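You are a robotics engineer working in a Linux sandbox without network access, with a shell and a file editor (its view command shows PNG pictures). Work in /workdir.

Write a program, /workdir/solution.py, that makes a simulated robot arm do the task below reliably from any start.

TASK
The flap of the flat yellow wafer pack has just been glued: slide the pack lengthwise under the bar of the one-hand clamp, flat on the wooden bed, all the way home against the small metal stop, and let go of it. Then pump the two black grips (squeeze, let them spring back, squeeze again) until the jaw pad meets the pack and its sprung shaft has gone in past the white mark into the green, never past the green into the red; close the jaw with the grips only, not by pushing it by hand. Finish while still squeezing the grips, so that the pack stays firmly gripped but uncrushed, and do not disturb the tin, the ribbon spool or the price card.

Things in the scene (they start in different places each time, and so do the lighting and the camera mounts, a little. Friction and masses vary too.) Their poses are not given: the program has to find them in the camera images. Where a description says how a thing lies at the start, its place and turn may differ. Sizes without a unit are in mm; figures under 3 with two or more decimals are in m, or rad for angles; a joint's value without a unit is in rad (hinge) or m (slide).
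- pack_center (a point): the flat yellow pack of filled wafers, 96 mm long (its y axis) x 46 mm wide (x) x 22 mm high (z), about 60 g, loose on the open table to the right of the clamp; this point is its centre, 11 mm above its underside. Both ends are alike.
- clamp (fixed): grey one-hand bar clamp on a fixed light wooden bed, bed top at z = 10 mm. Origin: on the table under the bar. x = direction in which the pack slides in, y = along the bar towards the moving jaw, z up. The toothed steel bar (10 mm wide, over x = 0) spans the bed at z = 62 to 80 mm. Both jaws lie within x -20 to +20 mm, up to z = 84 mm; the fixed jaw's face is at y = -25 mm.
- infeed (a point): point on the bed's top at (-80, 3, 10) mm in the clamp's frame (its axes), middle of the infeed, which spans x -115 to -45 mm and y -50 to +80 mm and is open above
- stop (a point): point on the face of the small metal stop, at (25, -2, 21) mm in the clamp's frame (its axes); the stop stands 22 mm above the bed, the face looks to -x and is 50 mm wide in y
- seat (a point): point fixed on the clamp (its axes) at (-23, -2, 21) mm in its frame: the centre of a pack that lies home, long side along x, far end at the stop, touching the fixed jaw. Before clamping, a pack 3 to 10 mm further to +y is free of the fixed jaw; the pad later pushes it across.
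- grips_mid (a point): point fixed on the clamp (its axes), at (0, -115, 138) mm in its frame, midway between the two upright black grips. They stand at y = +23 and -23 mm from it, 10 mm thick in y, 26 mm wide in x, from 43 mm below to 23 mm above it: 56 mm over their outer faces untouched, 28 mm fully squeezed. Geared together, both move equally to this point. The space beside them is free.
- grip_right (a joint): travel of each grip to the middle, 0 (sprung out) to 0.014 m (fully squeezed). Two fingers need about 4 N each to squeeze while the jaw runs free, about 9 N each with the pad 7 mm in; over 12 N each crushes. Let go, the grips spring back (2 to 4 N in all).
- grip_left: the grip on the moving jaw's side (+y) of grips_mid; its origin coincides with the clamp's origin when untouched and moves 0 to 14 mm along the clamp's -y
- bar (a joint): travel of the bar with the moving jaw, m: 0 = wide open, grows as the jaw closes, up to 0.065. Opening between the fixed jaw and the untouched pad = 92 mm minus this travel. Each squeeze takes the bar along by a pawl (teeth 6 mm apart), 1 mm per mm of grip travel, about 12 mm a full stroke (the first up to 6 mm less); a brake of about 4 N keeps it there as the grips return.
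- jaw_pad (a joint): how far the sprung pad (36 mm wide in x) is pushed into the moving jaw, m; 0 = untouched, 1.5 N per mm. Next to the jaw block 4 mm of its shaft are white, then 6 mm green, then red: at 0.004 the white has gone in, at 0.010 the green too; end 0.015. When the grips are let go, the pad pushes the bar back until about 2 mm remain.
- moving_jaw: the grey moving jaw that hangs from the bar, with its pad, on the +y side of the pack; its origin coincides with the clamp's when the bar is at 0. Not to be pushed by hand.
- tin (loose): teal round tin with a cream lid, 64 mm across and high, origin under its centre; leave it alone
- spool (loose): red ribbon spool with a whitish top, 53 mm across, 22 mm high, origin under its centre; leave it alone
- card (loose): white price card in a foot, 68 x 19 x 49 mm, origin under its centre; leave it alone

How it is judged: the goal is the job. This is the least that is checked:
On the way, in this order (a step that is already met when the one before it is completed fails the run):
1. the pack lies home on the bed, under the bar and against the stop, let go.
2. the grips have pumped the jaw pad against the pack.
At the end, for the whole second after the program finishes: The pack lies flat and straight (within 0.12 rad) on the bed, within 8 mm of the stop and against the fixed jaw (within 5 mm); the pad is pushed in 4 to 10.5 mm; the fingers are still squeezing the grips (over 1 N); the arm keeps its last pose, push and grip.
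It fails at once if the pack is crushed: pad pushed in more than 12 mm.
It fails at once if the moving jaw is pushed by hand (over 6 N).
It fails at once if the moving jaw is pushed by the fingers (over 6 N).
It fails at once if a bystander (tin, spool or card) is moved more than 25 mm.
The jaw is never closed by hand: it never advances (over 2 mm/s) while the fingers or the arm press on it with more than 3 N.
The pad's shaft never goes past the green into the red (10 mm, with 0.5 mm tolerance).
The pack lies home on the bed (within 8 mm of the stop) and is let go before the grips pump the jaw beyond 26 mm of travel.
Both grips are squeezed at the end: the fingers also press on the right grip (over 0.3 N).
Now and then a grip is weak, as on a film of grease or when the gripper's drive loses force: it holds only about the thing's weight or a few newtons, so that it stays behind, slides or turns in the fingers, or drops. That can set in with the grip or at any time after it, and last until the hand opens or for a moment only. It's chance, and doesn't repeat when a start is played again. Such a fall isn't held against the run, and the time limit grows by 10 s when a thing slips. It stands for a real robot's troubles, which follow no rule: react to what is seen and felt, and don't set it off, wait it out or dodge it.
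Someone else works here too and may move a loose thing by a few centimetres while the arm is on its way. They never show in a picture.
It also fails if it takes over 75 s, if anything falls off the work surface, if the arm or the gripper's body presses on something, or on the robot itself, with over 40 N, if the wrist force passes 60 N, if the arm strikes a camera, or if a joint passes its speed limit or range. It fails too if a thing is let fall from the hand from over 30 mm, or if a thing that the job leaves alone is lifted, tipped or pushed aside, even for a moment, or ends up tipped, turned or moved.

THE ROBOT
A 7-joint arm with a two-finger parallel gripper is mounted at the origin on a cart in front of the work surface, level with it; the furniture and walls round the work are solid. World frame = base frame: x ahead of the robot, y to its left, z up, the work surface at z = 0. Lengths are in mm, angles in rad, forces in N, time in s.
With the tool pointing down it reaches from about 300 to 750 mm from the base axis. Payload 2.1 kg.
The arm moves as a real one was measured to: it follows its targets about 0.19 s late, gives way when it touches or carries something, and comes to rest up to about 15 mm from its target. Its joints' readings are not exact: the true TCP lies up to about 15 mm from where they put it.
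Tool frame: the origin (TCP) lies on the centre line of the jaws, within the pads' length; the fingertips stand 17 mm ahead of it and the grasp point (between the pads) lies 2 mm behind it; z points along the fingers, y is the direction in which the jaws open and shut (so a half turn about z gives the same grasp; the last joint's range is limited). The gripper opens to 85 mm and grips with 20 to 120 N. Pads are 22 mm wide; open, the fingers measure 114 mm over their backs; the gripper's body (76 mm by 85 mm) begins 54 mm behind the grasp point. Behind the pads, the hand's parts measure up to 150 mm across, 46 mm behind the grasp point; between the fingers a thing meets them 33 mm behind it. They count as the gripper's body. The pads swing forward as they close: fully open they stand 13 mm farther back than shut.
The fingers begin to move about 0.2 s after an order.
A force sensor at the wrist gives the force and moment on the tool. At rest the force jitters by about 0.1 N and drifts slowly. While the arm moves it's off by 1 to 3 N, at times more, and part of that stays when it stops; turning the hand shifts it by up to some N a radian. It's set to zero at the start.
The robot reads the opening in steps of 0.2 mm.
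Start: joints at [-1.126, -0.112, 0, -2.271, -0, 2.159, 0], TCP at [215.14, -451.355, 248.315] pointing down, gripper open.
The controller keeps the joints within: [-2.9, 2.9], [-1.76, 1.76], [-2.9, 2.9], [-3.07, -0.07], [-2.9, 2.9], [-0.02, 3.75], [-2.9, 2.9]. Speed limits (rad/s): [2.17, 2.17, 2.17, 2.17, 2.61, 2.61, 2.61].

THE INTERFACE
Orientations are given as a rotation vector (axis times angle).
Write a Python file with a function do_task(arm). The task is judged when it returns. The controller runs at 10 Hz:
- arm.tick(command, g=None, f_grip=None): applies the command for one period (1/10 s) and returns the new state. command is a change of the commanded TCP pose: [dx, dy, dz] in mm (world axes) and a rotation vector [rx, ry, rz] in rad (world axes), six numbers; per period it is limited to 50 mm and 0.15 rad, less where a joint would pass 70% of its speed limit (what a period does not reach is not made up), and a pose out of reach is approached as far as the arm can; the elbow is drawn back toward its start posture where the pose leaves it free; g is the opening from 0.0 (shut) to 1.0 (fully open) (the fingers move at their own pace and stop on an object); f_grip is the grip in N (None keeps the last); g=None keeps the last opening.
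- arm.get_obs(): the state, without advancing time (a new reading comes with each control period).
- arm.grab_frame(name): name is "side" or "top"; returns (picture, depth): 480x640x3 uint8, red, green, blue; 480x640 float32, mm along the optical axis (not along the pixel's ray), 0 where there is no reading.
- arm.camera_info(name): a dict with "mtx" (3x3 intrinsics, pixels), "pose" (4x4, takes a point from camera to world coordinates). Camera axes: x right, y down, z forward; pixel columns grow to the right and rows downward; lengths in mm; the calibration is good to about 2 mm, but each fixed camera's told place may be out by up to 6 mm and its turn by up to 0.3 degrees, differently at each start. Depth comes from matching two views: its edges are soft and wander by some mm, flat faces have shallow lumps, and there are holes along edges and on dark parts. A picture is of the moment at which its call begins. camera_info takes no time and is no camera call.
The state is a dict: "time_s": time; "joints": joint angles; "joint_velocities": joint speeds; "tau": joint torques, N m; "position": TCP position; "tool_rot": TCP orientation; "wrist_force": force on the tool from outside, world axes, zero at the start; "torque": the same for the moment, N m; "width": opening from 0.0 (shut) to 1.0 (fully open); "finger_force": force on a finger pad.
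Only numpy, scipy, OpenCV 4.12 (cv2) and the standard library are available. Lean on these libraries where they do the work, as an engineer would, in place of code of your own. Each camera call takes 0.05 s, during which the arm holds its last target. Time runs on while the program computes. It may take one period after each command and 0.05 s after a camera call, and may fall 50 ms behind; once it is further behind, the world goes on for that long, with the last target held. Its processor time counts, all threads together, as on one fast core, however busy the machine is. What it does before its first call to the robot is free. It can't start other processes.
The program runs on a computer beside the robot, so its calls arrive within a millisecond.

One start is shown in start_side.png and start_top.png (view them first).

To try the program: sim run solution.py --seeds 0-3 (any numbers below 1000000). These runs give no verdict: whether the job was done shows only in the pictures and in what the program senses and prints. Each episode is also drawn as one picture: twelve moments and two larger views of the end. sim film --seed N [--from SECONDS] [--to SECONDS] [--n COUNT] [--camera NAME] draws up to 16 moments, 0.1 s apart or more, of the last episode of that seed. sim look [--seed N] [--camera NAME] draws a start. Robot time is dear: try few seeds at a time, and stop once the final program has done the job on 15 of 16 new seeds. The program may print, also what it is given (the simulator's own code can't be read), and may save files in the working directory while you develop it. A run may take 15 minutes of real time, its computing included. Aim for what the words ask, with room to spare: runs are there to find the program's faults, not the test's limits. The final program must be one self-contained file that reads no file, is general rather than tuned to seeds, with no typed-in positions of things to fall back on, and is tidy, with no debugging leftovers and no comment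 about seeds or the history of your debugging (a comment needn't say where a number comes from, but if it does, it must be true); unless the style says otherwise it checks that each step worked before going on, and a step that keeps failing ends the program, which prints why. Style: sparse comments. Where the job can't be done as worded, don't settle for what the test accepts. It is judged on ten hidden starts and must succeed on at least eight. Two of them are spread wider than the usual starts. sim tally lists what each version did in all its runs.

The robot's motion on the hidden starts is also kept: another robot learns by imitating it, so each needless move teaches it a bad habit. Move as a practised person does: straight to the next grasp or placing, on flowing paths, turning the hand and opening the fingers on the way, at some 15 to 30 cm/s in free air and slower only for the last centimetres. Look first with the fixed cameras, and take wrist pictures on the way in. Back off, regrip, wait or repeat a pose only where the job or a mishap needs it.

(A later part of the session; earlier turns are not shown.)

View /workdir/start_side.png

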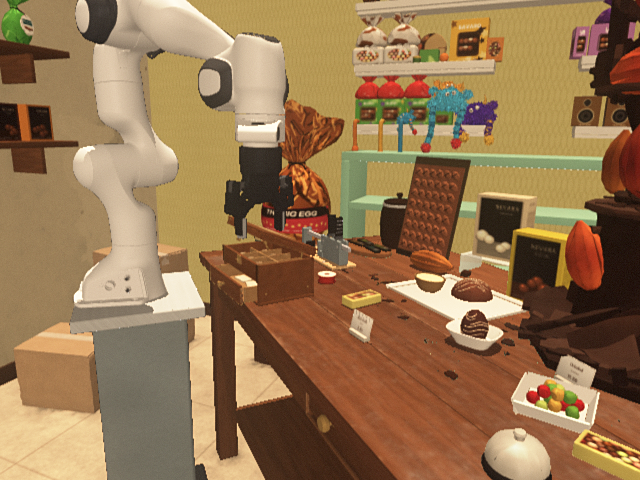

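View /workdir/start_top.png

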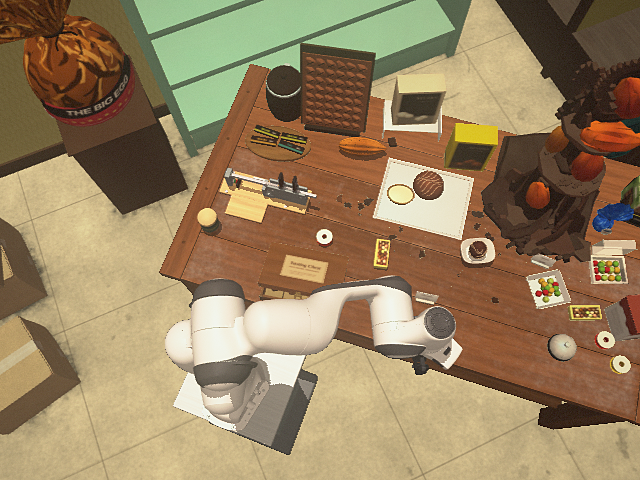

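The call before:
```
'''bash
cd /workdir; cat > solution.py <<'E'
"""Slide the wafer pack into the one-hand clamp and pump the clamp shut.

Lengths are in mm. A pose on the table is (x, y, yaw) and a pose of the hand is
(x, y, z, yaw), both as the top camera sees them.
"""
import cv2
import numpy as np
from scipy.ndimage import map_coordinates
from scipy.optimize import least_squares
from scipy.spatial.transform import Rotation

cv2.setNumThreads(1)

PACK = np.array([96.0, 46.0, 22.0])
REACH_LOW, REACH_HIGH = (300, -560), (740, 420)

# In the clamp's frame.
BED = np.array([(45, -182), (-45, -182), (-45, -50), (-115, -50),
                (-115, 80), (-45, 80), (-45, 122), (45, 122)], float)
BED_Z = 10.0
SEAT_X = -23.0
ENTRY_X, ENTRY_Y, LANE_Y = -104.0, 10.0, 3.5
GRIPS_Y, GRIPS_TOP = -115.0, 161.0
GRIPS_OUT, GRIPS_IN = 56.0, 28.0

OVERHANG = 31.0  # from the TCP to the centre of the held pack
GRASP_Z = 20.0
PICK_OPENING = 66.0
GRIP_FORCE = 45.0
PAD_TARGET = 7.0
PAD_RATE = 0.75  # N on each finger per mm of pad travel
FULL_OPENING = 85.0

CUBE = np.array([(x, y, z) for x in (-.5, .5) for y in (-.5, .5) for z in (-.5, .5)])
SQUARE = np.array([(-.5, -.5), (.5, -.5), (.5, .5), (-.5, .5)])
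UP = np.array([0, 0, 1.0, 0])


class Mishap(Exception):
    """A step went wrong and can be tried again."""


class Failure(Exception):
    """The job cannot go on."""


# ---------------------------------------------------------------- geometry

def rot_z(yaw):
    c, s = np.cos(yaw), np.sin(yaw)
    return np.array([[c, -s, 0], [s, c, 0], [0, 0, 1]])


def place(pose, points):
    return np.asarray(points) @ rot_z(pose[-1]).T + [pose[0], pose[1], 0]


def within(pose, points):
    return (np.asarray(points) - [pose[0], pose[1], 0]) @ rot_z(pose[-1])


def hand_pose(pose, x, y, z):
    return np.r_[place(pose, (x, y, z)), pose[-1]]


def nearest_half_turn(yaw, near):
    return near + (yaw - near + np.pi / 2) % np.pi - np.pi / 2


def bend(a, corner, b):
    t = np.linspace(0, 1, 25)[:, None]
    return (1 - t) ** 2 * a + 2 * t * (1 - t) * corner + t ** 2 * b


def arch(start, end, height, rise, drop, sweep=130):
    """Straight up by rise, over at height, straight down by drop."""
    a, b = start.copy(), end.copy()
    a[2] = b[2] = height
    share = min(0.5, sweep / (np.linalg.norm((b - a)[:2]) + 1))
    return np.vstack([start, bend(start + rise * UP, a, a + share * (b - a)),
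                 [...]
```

```text
seed 1: ran (26.05 s)
  peaks (forces smoothed over 0.04 s; joint_speed as a share of its limit): {'wrist_N': 9.58, 'joint_speed': 0.32}
seed 1 drawn, picture: /workdir/pics/film_12_1.png
[610.483, 267.546, 0.199] [569.28, -324.919, -0.631]
 find_clamp (array([610.48, 267.55, 0.2 ]), np.float64(0.9383561643835616))
 pack_from_above (array([ 569.28, -324.92, -0.63]), np.float64(0.9166666666666666))
 align_on_pack True
pick 0.20 [ 216.4 -450.3 246.7] [ 214.9 -450.9 247.2] o [0. 0. 0.] [ 2 1 -2] F [-0.1 -0. -0.1] g 66 85.1 0.0
pick 0.30 [ 224.2 -446.9 244.2] [ 215. -450.9 247.2] o [0. 0. 0.] [ 2 1 -14] F [-0.4 -0.2 0.1] g 66 85.1 0.0
pick 0.45 [ 245.4 -433.1 237.3] [ 215.3 -441.1 246.2] o [-3. 7.5 0. ] [ 4 3 -38] F [-1.3 -0.2 0.2] g 66 66.7 0.0
pick 0.55 [ 265.9 -427.1 230.6] [ 223.6 -437.1 244. ] o [-3. 7.5 0. ] [ 5 5 -50] F [-1.1 0.9 1.2] g 66 66.1 0.0
pick 0.70 [ 300.3 -413.5 219.4] [ 249.9 -427.2 235.7] o [-3.3 6.6 0.2] [ 4 8 -59] F [ 0.4 0.1 -1.1] g 66 66.1 0.0
pick 0.80 [ 323.2 -403.5 212. ] [ 271.5 -418.3 228. ] o [-3.3 6.6 0.2] [ 2 7 -60] F [-0.9 -0.9 0.5] g 66 66.1 0.0
pick 0.95 [ 357.6 -388.4 200.8] [ 309.2 -401.2 214.4] o [-4. 6.8 -0.3] [ 2 5 -60] F [ 1.2 1. -0.4] g 66 66.1 0.0
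pick 1.05 [ 380.5 -378.4 193.3] [ 332.8 -391.3 207. ] o [-4. 6.8 -0.3] [ 3 2 -62] F [-1.1 0.2 1.3] g 66 66.1 0.0
pick 1.20 [ 414.6 -363.5 181.2] [ 369.5 -376.1 196.2] o [-4.3 6.9 -0.3] [ 8 -4 -66] F [ 1.2 1.2 -0.8] g 66 66.1 0.0
pick 1.30 [ 437. -353.6 171.9] [ 390.8 -368.2 189.5] o [-4.3 6.9 -0.3] [ 8 -6 -68] F [-0.2 0.6 1.8] g 66 66.1 0.0
pick 1.45 [ 469.7 -339.3 155.7] [ 424.6 -355.3 177.7] o [-4.3 6.9 -0.3] [ 7 -5 -68] F [ 2.7 2.3 -0.5] g 66 66.1 0.0
pick 1.55 [ 490.3 -330.3 142.9] [ 444.8 -347.8 168.7] o [-4.3 6.9 -0.3] [ 5 -4 -66] F [0.4 1.6 0.7] g 66 66.1 0.0
pick 1.70 [ 516. -319. 121.7] [ 476.9 -334.6 151.3] o [-4.4 6.9 -0.4] [ 4 -1 -57] F [ 0.7 1.2 -0.4] g 66 66.1 0.0
pick 1.80 [ 528.9 -313.4 106.3] [ 495.1 -327.3 138.3] o [-4.4 6.9 -0.4] [ 3 0 -48] F [0.2 2.3 2. ] g 66 66.1 0.0
pick 1.95 [ 540.4 -308.2 82.4] [ 517. -315.3 115.9] o [-7.8 7.9 0.8] [ 5 2 -30] F [ 3.2 2.9 -0.8] g 66 66.1 0.0
pick 2.05 [ 543.9 -306.8 67.2] [ 529.5 -310.3 99.7] o [-7.8 7.9 0.8] [ 7 2 -18] F [1.5 2.3 0.7] g 66 66.1 0.0
pick 2.20 [ 544.2 -306.6 48.1] [ 541.6 -306.2 73.1] o [-8.3 8.6 0.5] [10 2 -4] F [ 2.8 3. -1.6] g 66 66.1 0.0
pick 2.30 [ 544.2 -306.6 38.1] [ 544.8 -306.6 57.7] o [-8.3 8.6 0.5] [11 3 -1] F [2.8 2.3 0. ] g 66 66.1 0.0
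pick 2.45 [ 544.2 -306.6 27.3] [ 544.5 -309. 39.6] o [-9.1 8.7 1.6] [10 4 -2] F [ 1.2 1. -0.4] g 66 66.1 0.0
pick 2.55 [ 544.2 -306.6 23. ] [ 544.6 -310.2 31.2] o [-9.1 8.7 1.6] [ 8 4 -3] F [ 1.3 1.8 -0.7] g 66 66.1 0.0
pick 2.70 [ 544.2 -306.6 20.4] [ 544.8 -310. 22.6] o [-9.4 9.3 1.3] [ 5 3 -2] F [ 1.3 1.3 -0. ] g 66 66.1 0.0
pick 2.80 [ 544.2 -306.6 20. ] [ 545.2 -309.8 20.5] o [-9.4 9.3 1.3] [ 2 3 -1] F [1.3 1.7 0.1] g 66 66.1 0.0
pick 2.95 [ 544.2 -306.6 20. ] [ 545.8 -309.7 20.4] o [-9.7 9.3 1.4] [-3 3 2] F [ 1.2 1.7 -0. ] g 66 66.1 0.0
pick 3.05 [ 544.2 -306.6 20. ] [ 546.3 -309.5 20.4] o [-9.7 9.3 1.4] [-5 3 4] F [ 1.4 1.6 -0.1] g 0 66.1 0.0
pick 3.15 [ 544.2 -306.6 20. ] [ 546.5 -309.5 20.3] o [-9.7 9.3 1.4] [-8 4 5] F [1.5 1.9 0.2] g 0 66.1 0.0
pick 3.25 [ 544.2 -306.6 20. ] [ 547.3 -310.8 22.5] o [-9.7 9.3 1.4] [-12 1 6] F [1.8 2.8 2.4] g 0 53.1 1.2
pick 3.35 [ 544.2 -306.6 20. ] [ 548.8 -310.4 24.4] o [-9.7 9.3 1.4] [-14 -1 7] F [1.7 1.4 0.2] g 0 45.7 45.5
carr 3.45 [-178.6 -549.7 20. ] [-175. -554.1 24. ] o [-9.7 9.3 1.4] [-15 0 5] F [0.7 2.2 6.2] g 0 45.7 46.4
carr 3.55 [-178.6 -549.7 21.1] [-175. -554. 24.] o [-9.7 9.3 1.4] [-14 0 3] F [1.3 2. 5.4] g 0 45.7 46.3
carr 3.70 [-178.6 -549.7 37.1] [-174.9 -554. 24. ] o [-9.7 9.3 1.4] [-13 -1 -2] F [1.9 1. 2.5] g 0 45.7 45.9
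carr 3.80 [-178.5 -548.9 55.2] [-174.6 -553.9 24.6] o [-9.7 9.3 1.4] [-12 -2 -6] F [ 1.8 1.6 -1.5] g 0 45.7 45.6
carr 3.95 [-177.1 -538.1 90.9] [-169.4 -556.9 33.7] o [-7.2 8.2 1.4] [-14 -14 -28] F [ 0.7 0.8 -3.4] g 0 45.7 45.6
carr 4.05 [-174.9 -521.7 111.5] [-168.5 -555.3 48.5] o [-7.2 8.2 1.4] [-14 -15 -47] F [ 1.9 1.4 -2.3] g 0 45.7 45.6
carr 4.20 [-170.4 -488. 130.5] [-166. -542.1 87. ] o [-7.2 8.2 1.4] [-16 -14 -75] F [ 1.4 -0.3 0.2] g 0 45.7 45.6
carr 4.30 [-167.1 -463.1 136.7] [-163.1 -523.4 111.5] o [-7.2 8.2 1.4] [-14 -15 -84] F [ 3. -0.3 -0.1] g 0 45.7 45.7
carr 4.45 [-161.9 -424.7 139.9] [-157.9 -480.7 138. ] o [-6.9 7.4 1.4] [ -9 -13 -83] F [2. 2.2 1.9] g 0 45.7 45.7
carr 4.55 [-158.5 -399. 140. ] [-156.4 -450.4 145.6] o [-6.9 7.4 1.4] [ -6 -9 -81] F [4.3 0.8 1.9] g 0 45.7 45.6
carr 4.70 [-153.4 -360.5 140. ] [-157.9 -402.2 146.2] o [-6.9 7.4 1.4] [ 2 10 -72] F [ 3.3 1.5 -1.5] g 0 45.7 45.6
carr 4.80 [-150. -334.8 140. ] [-159.9 -375.5 144.2] o [-6.9 7.4 1.4] [ 5 22 -71] F [1.8 1.8 0. ] g 0 45.7 45.6
carr 4.95 [-144.8 -296.3 140. ] [-158.1 -337.6 140.7] o [-5.8 7. 1.4] [ 7 29 -67] F [ 1.1 2.5 -1.2] g 0 45.7 45.6
carr 5.05 [-141.4 -270.6 140. ] [-156.3 -315.2 139.3] o [-5.8 7. 1.4] [ 6 28 -66] F [ 0.8 2. -1. ] g 0 45.7 45.7
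carr 5.20 [-136.3 -232.1 140. ] [-151. -278.7 138.3] o [-5.8 7. 1.4] [ 5 22 -62] F [ 2. 3.6 -0.6] g 0 45.7 45.7
carr 5.30 [-132.9 -206.5 140. ] [-147. -255.7 138.6] o [-5.8 7. 1.4] [ 4 17 -63] F [ 1.7 1.7 -0.3] g 0 45.7 45.7
carr 5.45 [-127.7 -167.9 140. ] [-139.6 -217.8 139.4] o [-5.5 6.2 1.4] [ 5 11 -66] F [ 3.3 3.8 -1.2] g 0 45.7 45.7
carr 5.55 [-124.3 -142.3 140. ] [-135.5 -193.1 140.1] o [-5.5 6.2 1.4] [ 6 8 -70] F [3.9 2.1 0.1] g 0 45.7 45.7
carr 5.70 [-119.2 -103.7 139.7] [-131.3 -152.2 140.9] o [-5.5 6.2 1.4] [ 9 4 -76] F [ 2.1 4.2 -1.6] g 0 45.7 45.7
carr 5.80 [-115.8 -78.2 137.6] [-130.2 -127.9 141.6] o [-5.5 6.2 1.4] [ 8 2 -78] F [ 2.8 3.5 -1.2] g 0 45.7 45.7
carr 5.95 [-111.1 -43.3 129.7] [-127.2 -90. 143.7] o [-5.5 6.2 1.4] [ 3 -7 -75] F [ 1.4 5.3 -0.9] g 0 45.7 45.7
carr 6.05 [-108.5 -24. 120.8] [-124.7 -68.3 142.7] o [-5.5 6.2 1.4] [ -2 -11 -67] F [2.6 3. 1.2] g 0 45.7 45.7
carr 6.20 [-105.7 -3. 102.2] [-119.7 -36.1 133.9] o [-5.5 6.2 1.4] [ -6 -11 -50] F [2.1 6.5 0.4] g 0 45.7 45.7
carr 6.30 [-104.7 4.9 87.9] [-116.2 -19.5 123.5] o [-5.5 6.2 1.4] [ -6 -10 -36] F [ 3. 4.9 -0.3] g 0 45.7 45.7
carr 6.45 [-104.1 9.5 67.9] [-111.4 -0.5 100.3] o [-5.5 6.2 1.4] [ -2 -4 -15] F [ 3. 5.7 -1.5] g 0 45.7 45.7
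carr 6.55 [-104. 10. 56.9] [-108.4 5.1 83.9] o [-5.5 6.2 1.4] [ 0 1 -7] F [2.5 6.6 0.3] g 0 45.7 45.6
carr 6.70 [-104. 10. 44.7] [-104.9 7.2 59.6] o [-5.5 6.2 1.4] [ 2 7 -3] F [ 0.9 3.6 -0.8] g 0 45.7 45.6
carr 6.80 [-104. 10. 39.4] [-103.1 6.9 47.7] o [-5.5 6.2 1.4] [ 3 10 -2] F [ 2.1 5.6 -2.3] g 0 45.7 45.6
carr 6.95 [-104. 10. 36.] [-101.3 6.8 35.8] o [-5.5 6.2 1.4] [ 3 10 -3] F [ 1.9 5.2 -1.1] g 0 45.7 45.6
carr 7.05 [-104. 10. 34.5] [-100.2 7.4 33.2] o [-5.5 6.2 1.4] [ 2 8 -2] F [1.7 4.5 2.2] g 0 45.7 46.1
carr 7.20 [-104. 10. 34.] [-98.4 8.8 33.7] o [-5.5 6.2 1.4] [-1 1 1] F [ 2.3 4.9 -0.1] g 0 45.7 45.7
slid 7.30 [-103. 9.3 32.6] [-98.3 9.4 33.4] o [-5.5 6.2 1.4] [-3 -1 3] F [2. 4.5 0.3] g 0 45.7 45.8
slid 7.40 [-101. 8.6 31.6] [-98. 9.5 33. ] o [-5.5 6.2 1.4] [-6 -4 5] F [1.5 4.9 1.6] g 0 45.7 46.0
slid 7.50 [-98. 7.9 31.4] [-97.9 9.5 33. ] o [-5.5 6.2 1.4] [-9 -5 7] F [-1.2 4.7 5.8] g 0 45.7 47.4
slid 7.60 [-94. 7.2 32.9] [-97.7 9.6 33.1] o [-5.5 6.2 1.4] [-10 -6 5] F [-2. 4.9 5.4] g 0 45.7 47.4
slid 7.70 [-89. 6.5 34.4] [-95.8 8.8 33.7] o [-5.5 6.2 1.4] [-10 -8 0] F [ 1.8 4.9 -0.5] g 0 45.7 45.6
slid 7.80 [-83.5 5.8 32.9] [-91.3 7. 35. ] o [-5.5 6.2 1.4] [ -8 -13 -8] F [1.6 4.8 0.4] g 0 45.7 45.6
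slid 7.90 [-78. 5.1 31.9] [-85.5 5.3 35.8] o [-5.5 6.2 1.4] [ -4 -18 -13] F [ 2.1 4.9 -0.2] g 0 45.7 45.6
slid 8.00 [-72.5 4.4 30.5] [-79.4 4.1 35.5] o [-5.5 6.2 1.4] [ 1 -21 -14] F [2. 5.2 0.1] g 0 45.7 45.6
slid 8.10 [-67. 3.7 29.3] [-73.2 3.5 34.1] o [-5.5 6.2 1.4] [ 6 -23 -13] F [ 1.9 5.1 -0. ] g 0 45.7 45.6
slid 8.20 [-63.1 3.5 28. ] [-68.9 3.4 34.1] o [-5.5 6.2 1.4] [ 6 -18 -12] F [ 2.4 5.8 -0.5] g 0 45.7 45.6
slid 8.30 [-60.4 3.5 26.5] [-63.3 3.7 33.6] o [-5.5 6.2 1.4] [ 7 -18 -9] F [-4.6 5.4 18.2] g 0 45.7 50.5
slid 8.40 [-58.4 3.5 28. ] [-59.9 4.2 33.8] o [-5.5 6.2 1.4] [ 6 -13 -7] F [2.3 4.8 2.6] g 0 45.7 45.9
slid 8.50 [-56.4 3.5 28.5] [-56.9 4.5 33.8] o [-5.5 6.2 1.4] [ 4 -9 -5] F [1.9 5. 1.9] g 0 45.7 46.0
slid 8.60 [-54.4 3.5 28.6] [-54.1 4.7 33.8] o [-5.5 6.2 1.4] [ 3 -7 -3] F [-1.4 5.4 8. ] g 0 45.7 47.5
slid 8.70 [-52.4 3.5 30.1] [-51.5 4.6 33.9] o [-5.5 6.2 1.4] [ 3 -5 -2] F [0.2 4.9 3.7] g 0 45.7 46.7
slid 8.80 [-50.4 3.5 31.4] [-49. 4.5 34. ] o [-5.5 6.2 1.4] [ 2 -4 0] F [1.2 4.9 1.9] g 0 45.7 46.1
slid 8.90 [-48.4 3.5 31.4] [-47. 4.2 34. ] o [-5.5 6.2 1.4] [ 1 -2 1] F [-0.6 5.6 3.5] g 0 45.7 46.2
slid 9.00 [-46.4 3.5 32.6] [-46.9 4.1 34.3] o [-5.5 6.2 1.4] [-1 4 2] F [-0.8 4.9 1.6] g 0 45.7 45.7
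slid 9.10 [-46.4 3.5 32.6] [-46.9 4. 34.4] o [-5.5 6.2 1.4] [-3 8 3] F [-1.7 4.9 2. ] g 66 45.7 45.6
slid 9.20 [-46.4 3.5 32.6] [-46.8 4. 34.6] o [-5.5 6.2 1.4] [-4 11 3] F [-1.6 5. 2. ] g 66 45.7 45.6
slid 9.30 [-46.4 3.5 32.6] [-45.1 3.9 34.7] o [-5.5 6.2 1.4] [-4 9 3] F [2.8 5.4 0.2] g 66 58.8 0.0
go_t 9.40 [-45.1 3.9 33.3] [-42.5 3.3 34.6] o [-5.5 6.2 1.4] [-3 7 2] F [ 2.4 5.1 -0.3] g 66 66.1 0.0
go_t 9.50 [-45.1 3.9 41. ] [-40.7 2.9 34.4] o [-5.5 6.2 1.4] [-2 5 1] F [ 2.5 4.9 -0.5] g 66 66.1 0.0
go_t 9.60 [-45.1 3.9 54.7] [-39.1 3.3 35.4] o [-5.5 6.2 1.4] [-1 3 1] F [ 2.3 5.2 -0.1] g 66 66.1 0.0
go_t 9.70 [-45.1 3.9 74.4] [-37. 4.4 38.4] o [-5.5 6.2 1.4] [2 1 1] F [ 2.8 4.7 -0.7] g 66 66.1 0.0
go_t 9.80 [-45.1 3.9 99.9] [-35.7 5.3 47.1] o [-5.5 6.2 1.4] [2 1 1] F [ 2.6 4.3 -0.2] g 66 66.1 0.0
go_t 9.90 [-45.1 3.9 126.9] [-34.7 5.8 64.8] o [-5.5 6.2 1.4] [1 1 0] F [ 2.4 4.5 -1.8] g 66 66.1 0.0
go_t 10.05 [-44.9 3.4 167.4] [-35.4 5.6 105.2] o [-6.5 5.8 1.4] [-1 -2 0] F [4.6 5.1 1.3] g 78 66.1 0.0
go_t 10.15 [-42. -4.3 192.8] [-36.9 4.9 134.8] o [-6.5 5.8 1.4] [-3 -3 0] F [2.3 4.8 1. ] g 78 66.1 0.0
go_t 10.30 [-30.5 -34.5 213.7] [-37.4 -0.1 182.8] o [-5.6 6.2 1.4] [-5 -7 0] F [4.3 4.1 1.9] g 78 78.0 0.0
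go_t 10.40 [-22.2 -56.6 216. ] [-37.1 -11.6 206.8] o [-5.6 6.2 1.4] [ -9 -11 2] F [2.3 6.6 0.9] g 78 78.0 0.0
go_t 10.55 [-11.1 -85.8 212.9] [-30.7 -44.7 225.5] o [-5.6 6.2 1.4] [-10 -13 0] F [1.9 3.6 1. ] g 78 78.0 0.0
go_t 10.65 [ -5.1 -101.6 206.6] [-26.1 -68.2 226.1] o [-5.6 6.2 1.4] [-10 -12 -2] F [2.6 4.6 0.3] g 78 78.0 0.0
go_t 10.80 [ -0.3 -114.3 188.8] [ -19.7 -100.6 216.6] o [-5.6 6.2 1.4] [-10 -1 -5] F [1.9 5.1 0.1] g 78 78.0 0.0
go_t 10.90 [ -0. -115. 176.3] [ -17.3 -113. 205.5] o [-5.6 6.2 1.4] [-10 13 -5] F [2.6 4.4 1.5] g 78 78.0 0.0
go_t 11.05 [ -0. -115. 161.7] [ -14. -118.9 182.9] o [-6.5 5.8 1.4] [-9 27 -3] F [1.6 4.3 0.6] g 78 78.0 0.0
go_t 11.15 [ -0. -115. 154.8] [ -10.7 -118. 169.3] o [-6.5 5.8 1.4] [-8 29 -1] F [ 3. 4.8 -0.8] g 78 78.0 0.0
go_t 11.30 [ -0. -115. 148.6] [ -5.8 -116.1 153.2] o [-6.5 5.8 1.4] [-6 27 1] F [ 2.3 5.7 -0.6] g 78 78.0 0.0
go_t 11.40 [ -0. -115. 147.1] [ -3.2 -115.1 147.4] o [-6.5 5.8 1.4] [-5 23 2] F [ 3. 4.8 -1.2] g 78 78.0 0.0
go_t 11.55 [ -0. -115. 147.] [ -0. -114.3 144.6] o [-6.5 5.8 1.4] [-3 16 3] F [ 2.5 4.8 -0.1] g 78 78.0 0.0
go_t 11.65 [ -0. -115. 147.] [ 1.4 -114.2 145.3] o [-6.5 5.8 1.4] [-2 12 3] F [ 2.3 4.6 -0.1] g 78 78.0 0.0
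11.75 -115.0 [ 2.8 -114.1 146.3] F [2.6 4.8 0.1] g 58.0 78.0 0.00
11.85 -115.0 [ 3.7 -114.1 146.8] F [2.3 4.8 0.2] g 58.0 78.0 0.00
11.95 -115.0 [ 4.6 -115.2 147.6] F [-0.6 -1. 6.9] g 58.0 65.5 3.55
12.05 -115.0 [ 5.4 -119.6 149.4] F [2.3 2.3 1. ] g 55.0 58.0 0.77
12.15 -115.0 [ 5.4 -119.4 149.3] F [1.8 2.8 0.7] g 52.0 58.0 1.18
12.25 -115.0 [ 5.6 -120.2 149.8] F [0.6 1.7 2. ] g 49.0 55.0 1.57
12.35 -115.0 [ 5.8 -121. 150.2] F [0.1 0.8 2. ] g 46.0 52.1 1.97
12.45 -115.0 [ 5.9 -121.8 150.6] F [0. 0.5 2.4] g 43.0 49.1 2.18
12.55 -115.0 [ 6. -122.5 151. ] F [-0.2 0.2 2.7] g 40.0 46.1 2.39
12.65 -115.0 [ 6.1 -122.9 151.3] F [-1. 0.9 4.8] g 37.0 43.0 3.53
12.75 -115.0 [ 6.2 -122.9 151.6] F [-1.9 0.5 4.1] g 34.0 40.0 3.67
12.85 -115.0 [ 6.3 -122.9 151.9] F [-1.6 0.6 4.7] g 31.0 37.2 3.77
12.95 -115.0 [ 6.4 -122.9 152.2] F [-2. 0.6 5.3] g 29.0 34.1 3.88
13.05 -115.0 [ 6.4 -122.9 152.4] F [-2.7 0.3 5.3] g 29.0 31.1 3.99
13.15 -115.0 [ 6.5 -122.9 152.5] F [-2.8 0.1 6.3] g 29.0 29.1 4.06
13.25 -115.0 [ 6.5 -122.9 152.5] F [-2.7 0. 6.3] g 29.0 29.1 4.05
13.35 -115.0 [ 6.5 -122.9 152.5] F [-2.6 0.1 6.1] g 29.0 29.1 4.04
13.45 -115.0 [ 6.5 -122.9 152.5] F [-2.7 -0.2 6.1] g 58.0 29.1 4.04
13.55 -115.0 [ 6.5 -122.9 152.5] F [-2.7 -0. 6. ] g 58.0 29.1 4.04
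13.65 -115.0 [ 6.2 -121.5 151.4] F [ 3.9 3.2 -1.1] g 58.0 42.2 0.76
13.75 -115.0 [ 5.7 -119.3 149.6] F [ 3.3 3.5 -1.4] g 55.0 56.8 0.83
13.85 -115.0 [ 5.7 -118.5 149.1] F [2.6 2.5 1.1] g 52.0 58.0 1.18
13.95 -115.0 [ 5.8 -118.6 149.3] F [1.3 2.4 2.4] g 49.0 55.0 1.33
14.05 -115.0 [ 6. -118.6 149.5] F [1.5 2.3 2.7] g 46.0 52.1 1.43
14.15 -115.0 [ 6.2 -119.3 149.8] F [0.9 1.3 2.8] g 43.0 49.1 1.59
14.25 -115.0 [ 6.4 -120.4 150.2] F [0.7 1.3 2.2] g 40.0 46.1 1.63
14.35 -115.0 [ 6.5 -121.3 150.6] F [0.6 1.2 2.1] g 37.0 43.0 1.74
14.45 -115.0 [ 6.6 -122.1 151. ] F [-0.2 1.1 2.1] g 34.0 40.0 2.04
14.55 -115.0 [ 6.7 -122.9 151.3] F [-1.2 0.4 2.9] g 31.0 37.0 2.80
14.65 -115.0 [ 6.7 -122.9 151.6] F [-2.4 0.5 4.7] g 29.0 34.1 3.86
14.75 -115.0 [ 6.8 -122.9 151.8] F [-2.7 0.8 5.4] g 29.0 31.1 3.97
14.85 -115.0 [ 6.8 -122.9 151.9] F [-3. 0.8 6.2] g 29.0 29.1 4.05
14.95 -115.0 [ 6.8 -122.9 151.9] F [-3. 0.5 5.8] g 29.0 29.1 4.04
15.05 -115.0 [ 6.8 -122.9 151.9] F [-3.1 0.7 5.7] g 29.0 29.1 4.02
15.15 -115.0 [ 6.8 -122.9 151.9] F [-3. 0.5 5.7] g 58.0 29.1 4.03
15.25 -115.0 [ 6.8 -122.9 151.9] F [-3. 0.7 5.7] g 58.0 29.1 4.03
15.35 -115.0 [ 6.5 -121.6 150.8] F [ 3.8 3. -0.9] g 58.0 42.2 0.75
15.45 -115.0 [ 6. -119.3 149.2] F [ 2.6 3.6 -1.4] g 55.0 56.8 0.83
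15.55 -115.0 [ 6. -118.6 148.8] F [2.6 2.3 1.2] g 52.0 58.0 1.17
15.65 -115.0 [ 6.1 -118.6 149.1] F [1.1 2.3 2.4] g 49.0 55.0 1.32
15.75 -115.0 [ 6.3 -118.7 149.2] F [1.1 2.3 2.8] g 46.0 52.1 1.43
15.85 -115.0 [ 6.5 -119.3 149.5] F [0.6 1.4 3.2] g 43.0 49.1 1.60
15.95 -115.0 [ 6.6 -120.4 149.9] F [0.7 1.3 1.8] g 40.0 46.1 1.62
16.05 -115.0 [ 6.7 -121.3 150.3] F [0.6 1.2 1.9] g 37.0 43.0 1.70
16.15 -115.0 [ 6.8 -122.1 150.7] F [0.1 0.9 2.3] g 34.0 40.0 2.00
16.25 -115.0 [ 6.9 -122.9 151. ] F [-1.2 0.4 2.9] g 31.0 37.0 2.78
16.35 -115.0 [ 7. -122.9 151.3] F [-2.5 0.7 4.7] g 29.0 34.1 3.86
16.45 -115.0 [ 7. -122.9 151.5] F [-2.7 0.9 5.6] g 29.0 31.1 3.97
16.55 -115.0 [ 7. -122.9 151.7] F [-3.1 0.8 5.8] g 29.0 29.1 4.05
16.65 -115.0 [ 7. -122.9 151.7] F [-2.9 0.6 5.6] g 29.0 29.1 4.04
16.75 -115.0 [ 7. -122.9 151.7] F [-3. 0.6 5.7] g 29.0 29.1 4.03
16.85 -115.0 [ 7. -122.9 151.7] F [-3. 0.6 5.6] g 58.0 29.1 4.03
16.95 -115.0 [ 7. -122.9 151.7] F [-3.1 0.5 5.6] g 58.0 29.1 4.03
17.05 -115.0 [ 6.7 -121.6 150.6] F [ 3.4 3.3 -1.1] g 58.0 42.2 0.75
17.15 -115.0 [ 6.2 -119.3 149.1] F [ 3.2 4.1 -1.6] g 56.5 56.8 0.83
17.25 -115.0 [ 6.2 -118.6 148.7] F [2.9 2.5 0.8] g 55.0 58.0 1.17
17.35 -115.0 [ 6.3 -118.6 148.8] F [1.5 2.4 1.8] g 53.5 56.6 1.22
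17.45 -115.0 [ 6.3 -118.6 148.9] F [1.6 2.4 2.8] g 52.0 55.0 1.27
17.55 -115.0 [ 6.4 -118.6 149. ] F [1.6 2.3 2.7] g 50.5 53.5 1.33
17.65 -115.0 [ 6.5 -118.6 149. ] F [1.4 2.1 2.9] g 49.0 52.1 1.38
17.75 -115.0 [ 6.6 -118.7 149.1] F [1.3 1.8 3.4] g 47.5 50.5 1.55
17.85 -115.0 [ 6.7 -119.3 149.4] F [0.7 1.6 2.4] g 46.0 49.1 1.60
17.95 -115.0 [ 6.8 -120. 149.6] F [0.4 1.6 1.7] g 44.5 47.5 1.62
18.05 -115.0 [ 6.9 -120.7 149.8] F [0.4 1.6 1.7] g 43.0 46.1 1.73
18.15 -115.0 [ 6.9 -121.3 150. ] F [0.2 1.2 1.9] g 41.5 44.5 1.94
18.25 -115.0 [ 7. -121.9 150.2] F [-0.1 0.7 2.6] g 40.0 43.0 2.13
18.35 -115.0 [ 7. -122.4 150.4] F [-0.3 0.4 2.7] g 38.5 41.6 2.32
18.45 -115.0 [ 7.1 -122.9 150.5] F [-1.3 0.4 3.5] g 37.0 40.0 2.65
18.55 -115.0 [ 7.1 -122.9 150.7] F [-2. 0.3 4.9] g 35.5 38.6 3.66
18.65 -115.0 [ 7.2 -122.9 150.8] F [-2.3 0.6 5.4] g 34.0 37.2 3.74
18.75 -115.0 [ 7.2 -122.9 151. ] F [-2.4 0.4 5.6] g 32.5 35.6 3.80
18.85 -115.0 [ 7.3 -122.9 151.1] F [-2.4 0.5 5.6] g 31.0 34.1 3.87
18.95 -115.0 [ 7.3 -122.9 151.2] F [-2.6 0.3 5.5] g 29.5 32.5 3.92
19.05 -115.0 [ 7.3 -122.9 151.3] F [-2.7 0.4 5.8] g 29.0 31.1 3.98
19.15 -115.0 [ 7.3 -122.9 151.4] F [-2.9 0.1 5.8] g 29.0 29.5 4.03
19.25 -115.0 [ 7.4 -122.9 151.5] F [-3.1 0.1 6.2] g 29.0 29.1 4.06
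19.35 -115.0 [ 7.4 -122.9 151.5] F [-3.1 0.4 5.8] g 29.0 29.1 4.05
19.45 -115.0 [ 7.4 -122.9 151.5] F [-3.1 0.1 5.9] g 58.0 29.1 4.06
19.55 -115.0 [ 7.4 -122.9 151.5] F [-3. 0.3 5.8] g 58.0 29.1 4.06
19.65 -115.0 [ 7. -121.6 150.5] F [ 2.9 3.3 -0.9] g 58.0 42.2 0.76
19.75 -115.0 [ 6.6 -119.3 149. ] F [ 2.5 3.2 -1.5] g 56.5 56.8 0.83
19.85 -115.0 [ 6.5 -118.6 148.6] F [2.9 2.3 0.7] g 55.0 58.0 1.16
19.95 -115.0 [ 6.6 -118.6 148.7] F [1.5 2.3 2.1] g 53.5 56.6 1.22
20.05 -115.0 [ 6.6 -118.6 148.8] F [1.5 2.3 2.6] g 52.0 55.0 1.27
20.15 -115.0 [ 6.7 -118.6 148.9] F [1.4 2.2 2.6] g 50.5 53.5 1.33
20.25 -115.0 [ 6.8 -118.6 148.9] F [1.6 2.1 2.9] g 49.0 52.1 1.38
20.35 -115.0 [ 6.9 -118.6 149. ] F [1.2 1.7 3.1] g 47.5 50.5 1.56
20.45 -115.0 [ 7. -119.4 149.3] F [0.8 1.5 1.6] g 46.0 49.1 1.60
20.55 -115.0 [ 7.1 -120. 149.5] F [0.4 1.4 1.7] g 44.5 47.5 1.62
20.65 -115.0 [ 7.2 -120.7 149.7] F [0. 1.3 1.7] g 43.0 46.1 1.76
20.75 -115.0 [ 7.2 -121.3 149.9] F [-0.1 1.1 1.9] g 41.5 44.5 1.95
20.85 -115.0 [ 7.3 -121.8 150.1] F [-0.4 0.7 2.5] g 40.0 43.0 2.14
20.95 -115.0 [ 7.3 -122.4 150.3] F [-0.6 0.3 2.5] g 38.5 41.6 2.32
21.05 -115.0 [ 7.4 -122.9 150.4] F [-1.1 0.2 3.3] g 37.0 40.0 2.62
21.15 -115.0 [ 7.4 -122.9 150.6] F [-1.8 0.1 4.6] g 35.5 38.6 3.74
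21.25 -115.0 [ 7.5 -122.9 150.8] F [-2.2 0.3 5.3] g 34.0 37.2 3.77
21.35 -115.0 [ 7.5 -122.9 150.9] F [-2.4 0.5 5.4] g 32.5 35.6 3.85
21.45 -115.0 [ 7.5 -122.9 151. ] F [-2.4 0.2 5.6] g 31.0 34.1 3.90
21.55 -115.0 [ 7.6 -122.9 151.2] F [-2.5 0.4 5.6] g 29.5 32.5 3.96
21.65 -115.0 [ 7.6 -122.9 151.3] F [-2.7 0.3 5.9] g 29.0 31.1 4.01
21.75 -115.0 [ 7.6 -122.9 151.4] F [-2.6 0.2 6. ] g 29.0 29.5 4.09
21.85 -115.0 [ 7.6 -122.9 151.4] F [-2.9 0.2 5.9] g 29.0 29.1 4.17
21.95 -115.0 [ 7.6 -122.9 151.4] F [-2.8 0.2 5.6] g 29.0 29.1 4.16
22.05 -115.0 [ 7.6 -122.9 151.4] F [-2.8 0.1 5.7] g 58.0 29.1 4.16
22.15 -115.0 [ 7.6 -122.9 151.4] F [-3. 0.2 5.8] g 58.0 29.1 4.16
22.25 -115.0 [ 7.2 -121.5 150.4] F [ 4. 3.3 -1.1] g 58.0 42.2 0.76
22.35 -115.0 [ 6.8 -119.2 148.9] F [ 2.5 3.4 -1.2] g 56.5 56.8 0.83
22.45 -115.0 [ 6.7 -118.5 148.6] F [3.2 2.3 0.7] g 55.0 58.0 1.17
22.55 -115.0 [ 6.8 -118.5 148.7] F [1.5 2.3 2.3] g 53.5 56.6 1.22
22.65 -115.0 [ 6.8 -118.5 148.8] F [1.5 2.2 2.8] g 52.0 55.0 1.28
22.75 -115.0 [ 6.9 -118.5 148.8] F [1.6 2.2 2.9] g 50.5 53.5 1.33
22.85 -115.0 [ 7. -118.5 148.9] F [1.7 2.1 2.8] g 49.0 52.1 1.38
22.95 -115.0 [ 7.1 -118.6 149. ] F [1.5 2. 3.5] g 47.5 50.5 1.57
23.05 -115.0 [ 7.2 -119.4 149.3] F [0.4 1.7 1.6] g 46.0 49.1 1.58
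23.15 -115.0 [ 7.3 -120. 149.5] F [0.2 1.5 1.9] g 44.5 47.5 1.62
23.25 -115.0 [ 7.3 -120.7 149.7] F [0.1 1.4 1.9] g 43.0 46.1 1.72
23.35 -115.0 [ 7.4 -121.3 149.9] F [-0.1 1.1 2.1] g 41.5 44.5 1.93
23.45 -115.0 [ 7.5 -121.9 150.1] F [-0.2 1. 2.5] g 40.0 43.0 2.13
23.55 -115.0 [ 7.5 -122.5 150.3] F [-0.4 0.6 2.7] g 38.5 41.6 2.32
23.65 -115.0 [ 7.6 -122.9 150.4] F [-1.7 0.9 4.2] g 37.0 40.0 3.69
23.75 -115.0 [ 7.6 -122.9 150.6] F [-1.6 0.4 4.6] g 35.5 38.6 3.75
23.85 -115.0 [ 7.7 -122.9 150.8] F [-2.2 0.3 5.2] g 34.0 37.2 3.79
23.95 -115.0 [ 7.7 -122.9 150.9] F [-2.2 0.8 5.5] g 32.5 35.6 3.86
24.05 -115.0 [ 7.7 -122.9 151. ] F [-2.4 0.5 5.5] g 31.0 34.1 3.95
24.15 -115.0 [ 7.7 -122.9 151.2] F [-2.4 0.4 5.6] g 29.5 32.5 4.00
24.25 -115.0 [ 7.7 -122.9 151.3] F [-2.4 0.4 6. ] g 29.0 31.1 4.11
24.35 -115.0 [ 7.7 -122.9 151.4] F [-2.5 0.3 6.1] g 29.0 29.7 4.67
24.45 -115.0 [ 7.7 -122.9 151.5] F [-2.8 0.6 5.9] g 29.0 29.1 4.85
24.55 -115.0 [ 7.7 -122.9 151.5] F [-2.7 0.6 5.5] g 29.0 29.1 4.85
24.65 -115.0 [ 7.7 -122.9 151.5] F [-2.8 0.7 5.6] g 29.0 29.1 4.85
```

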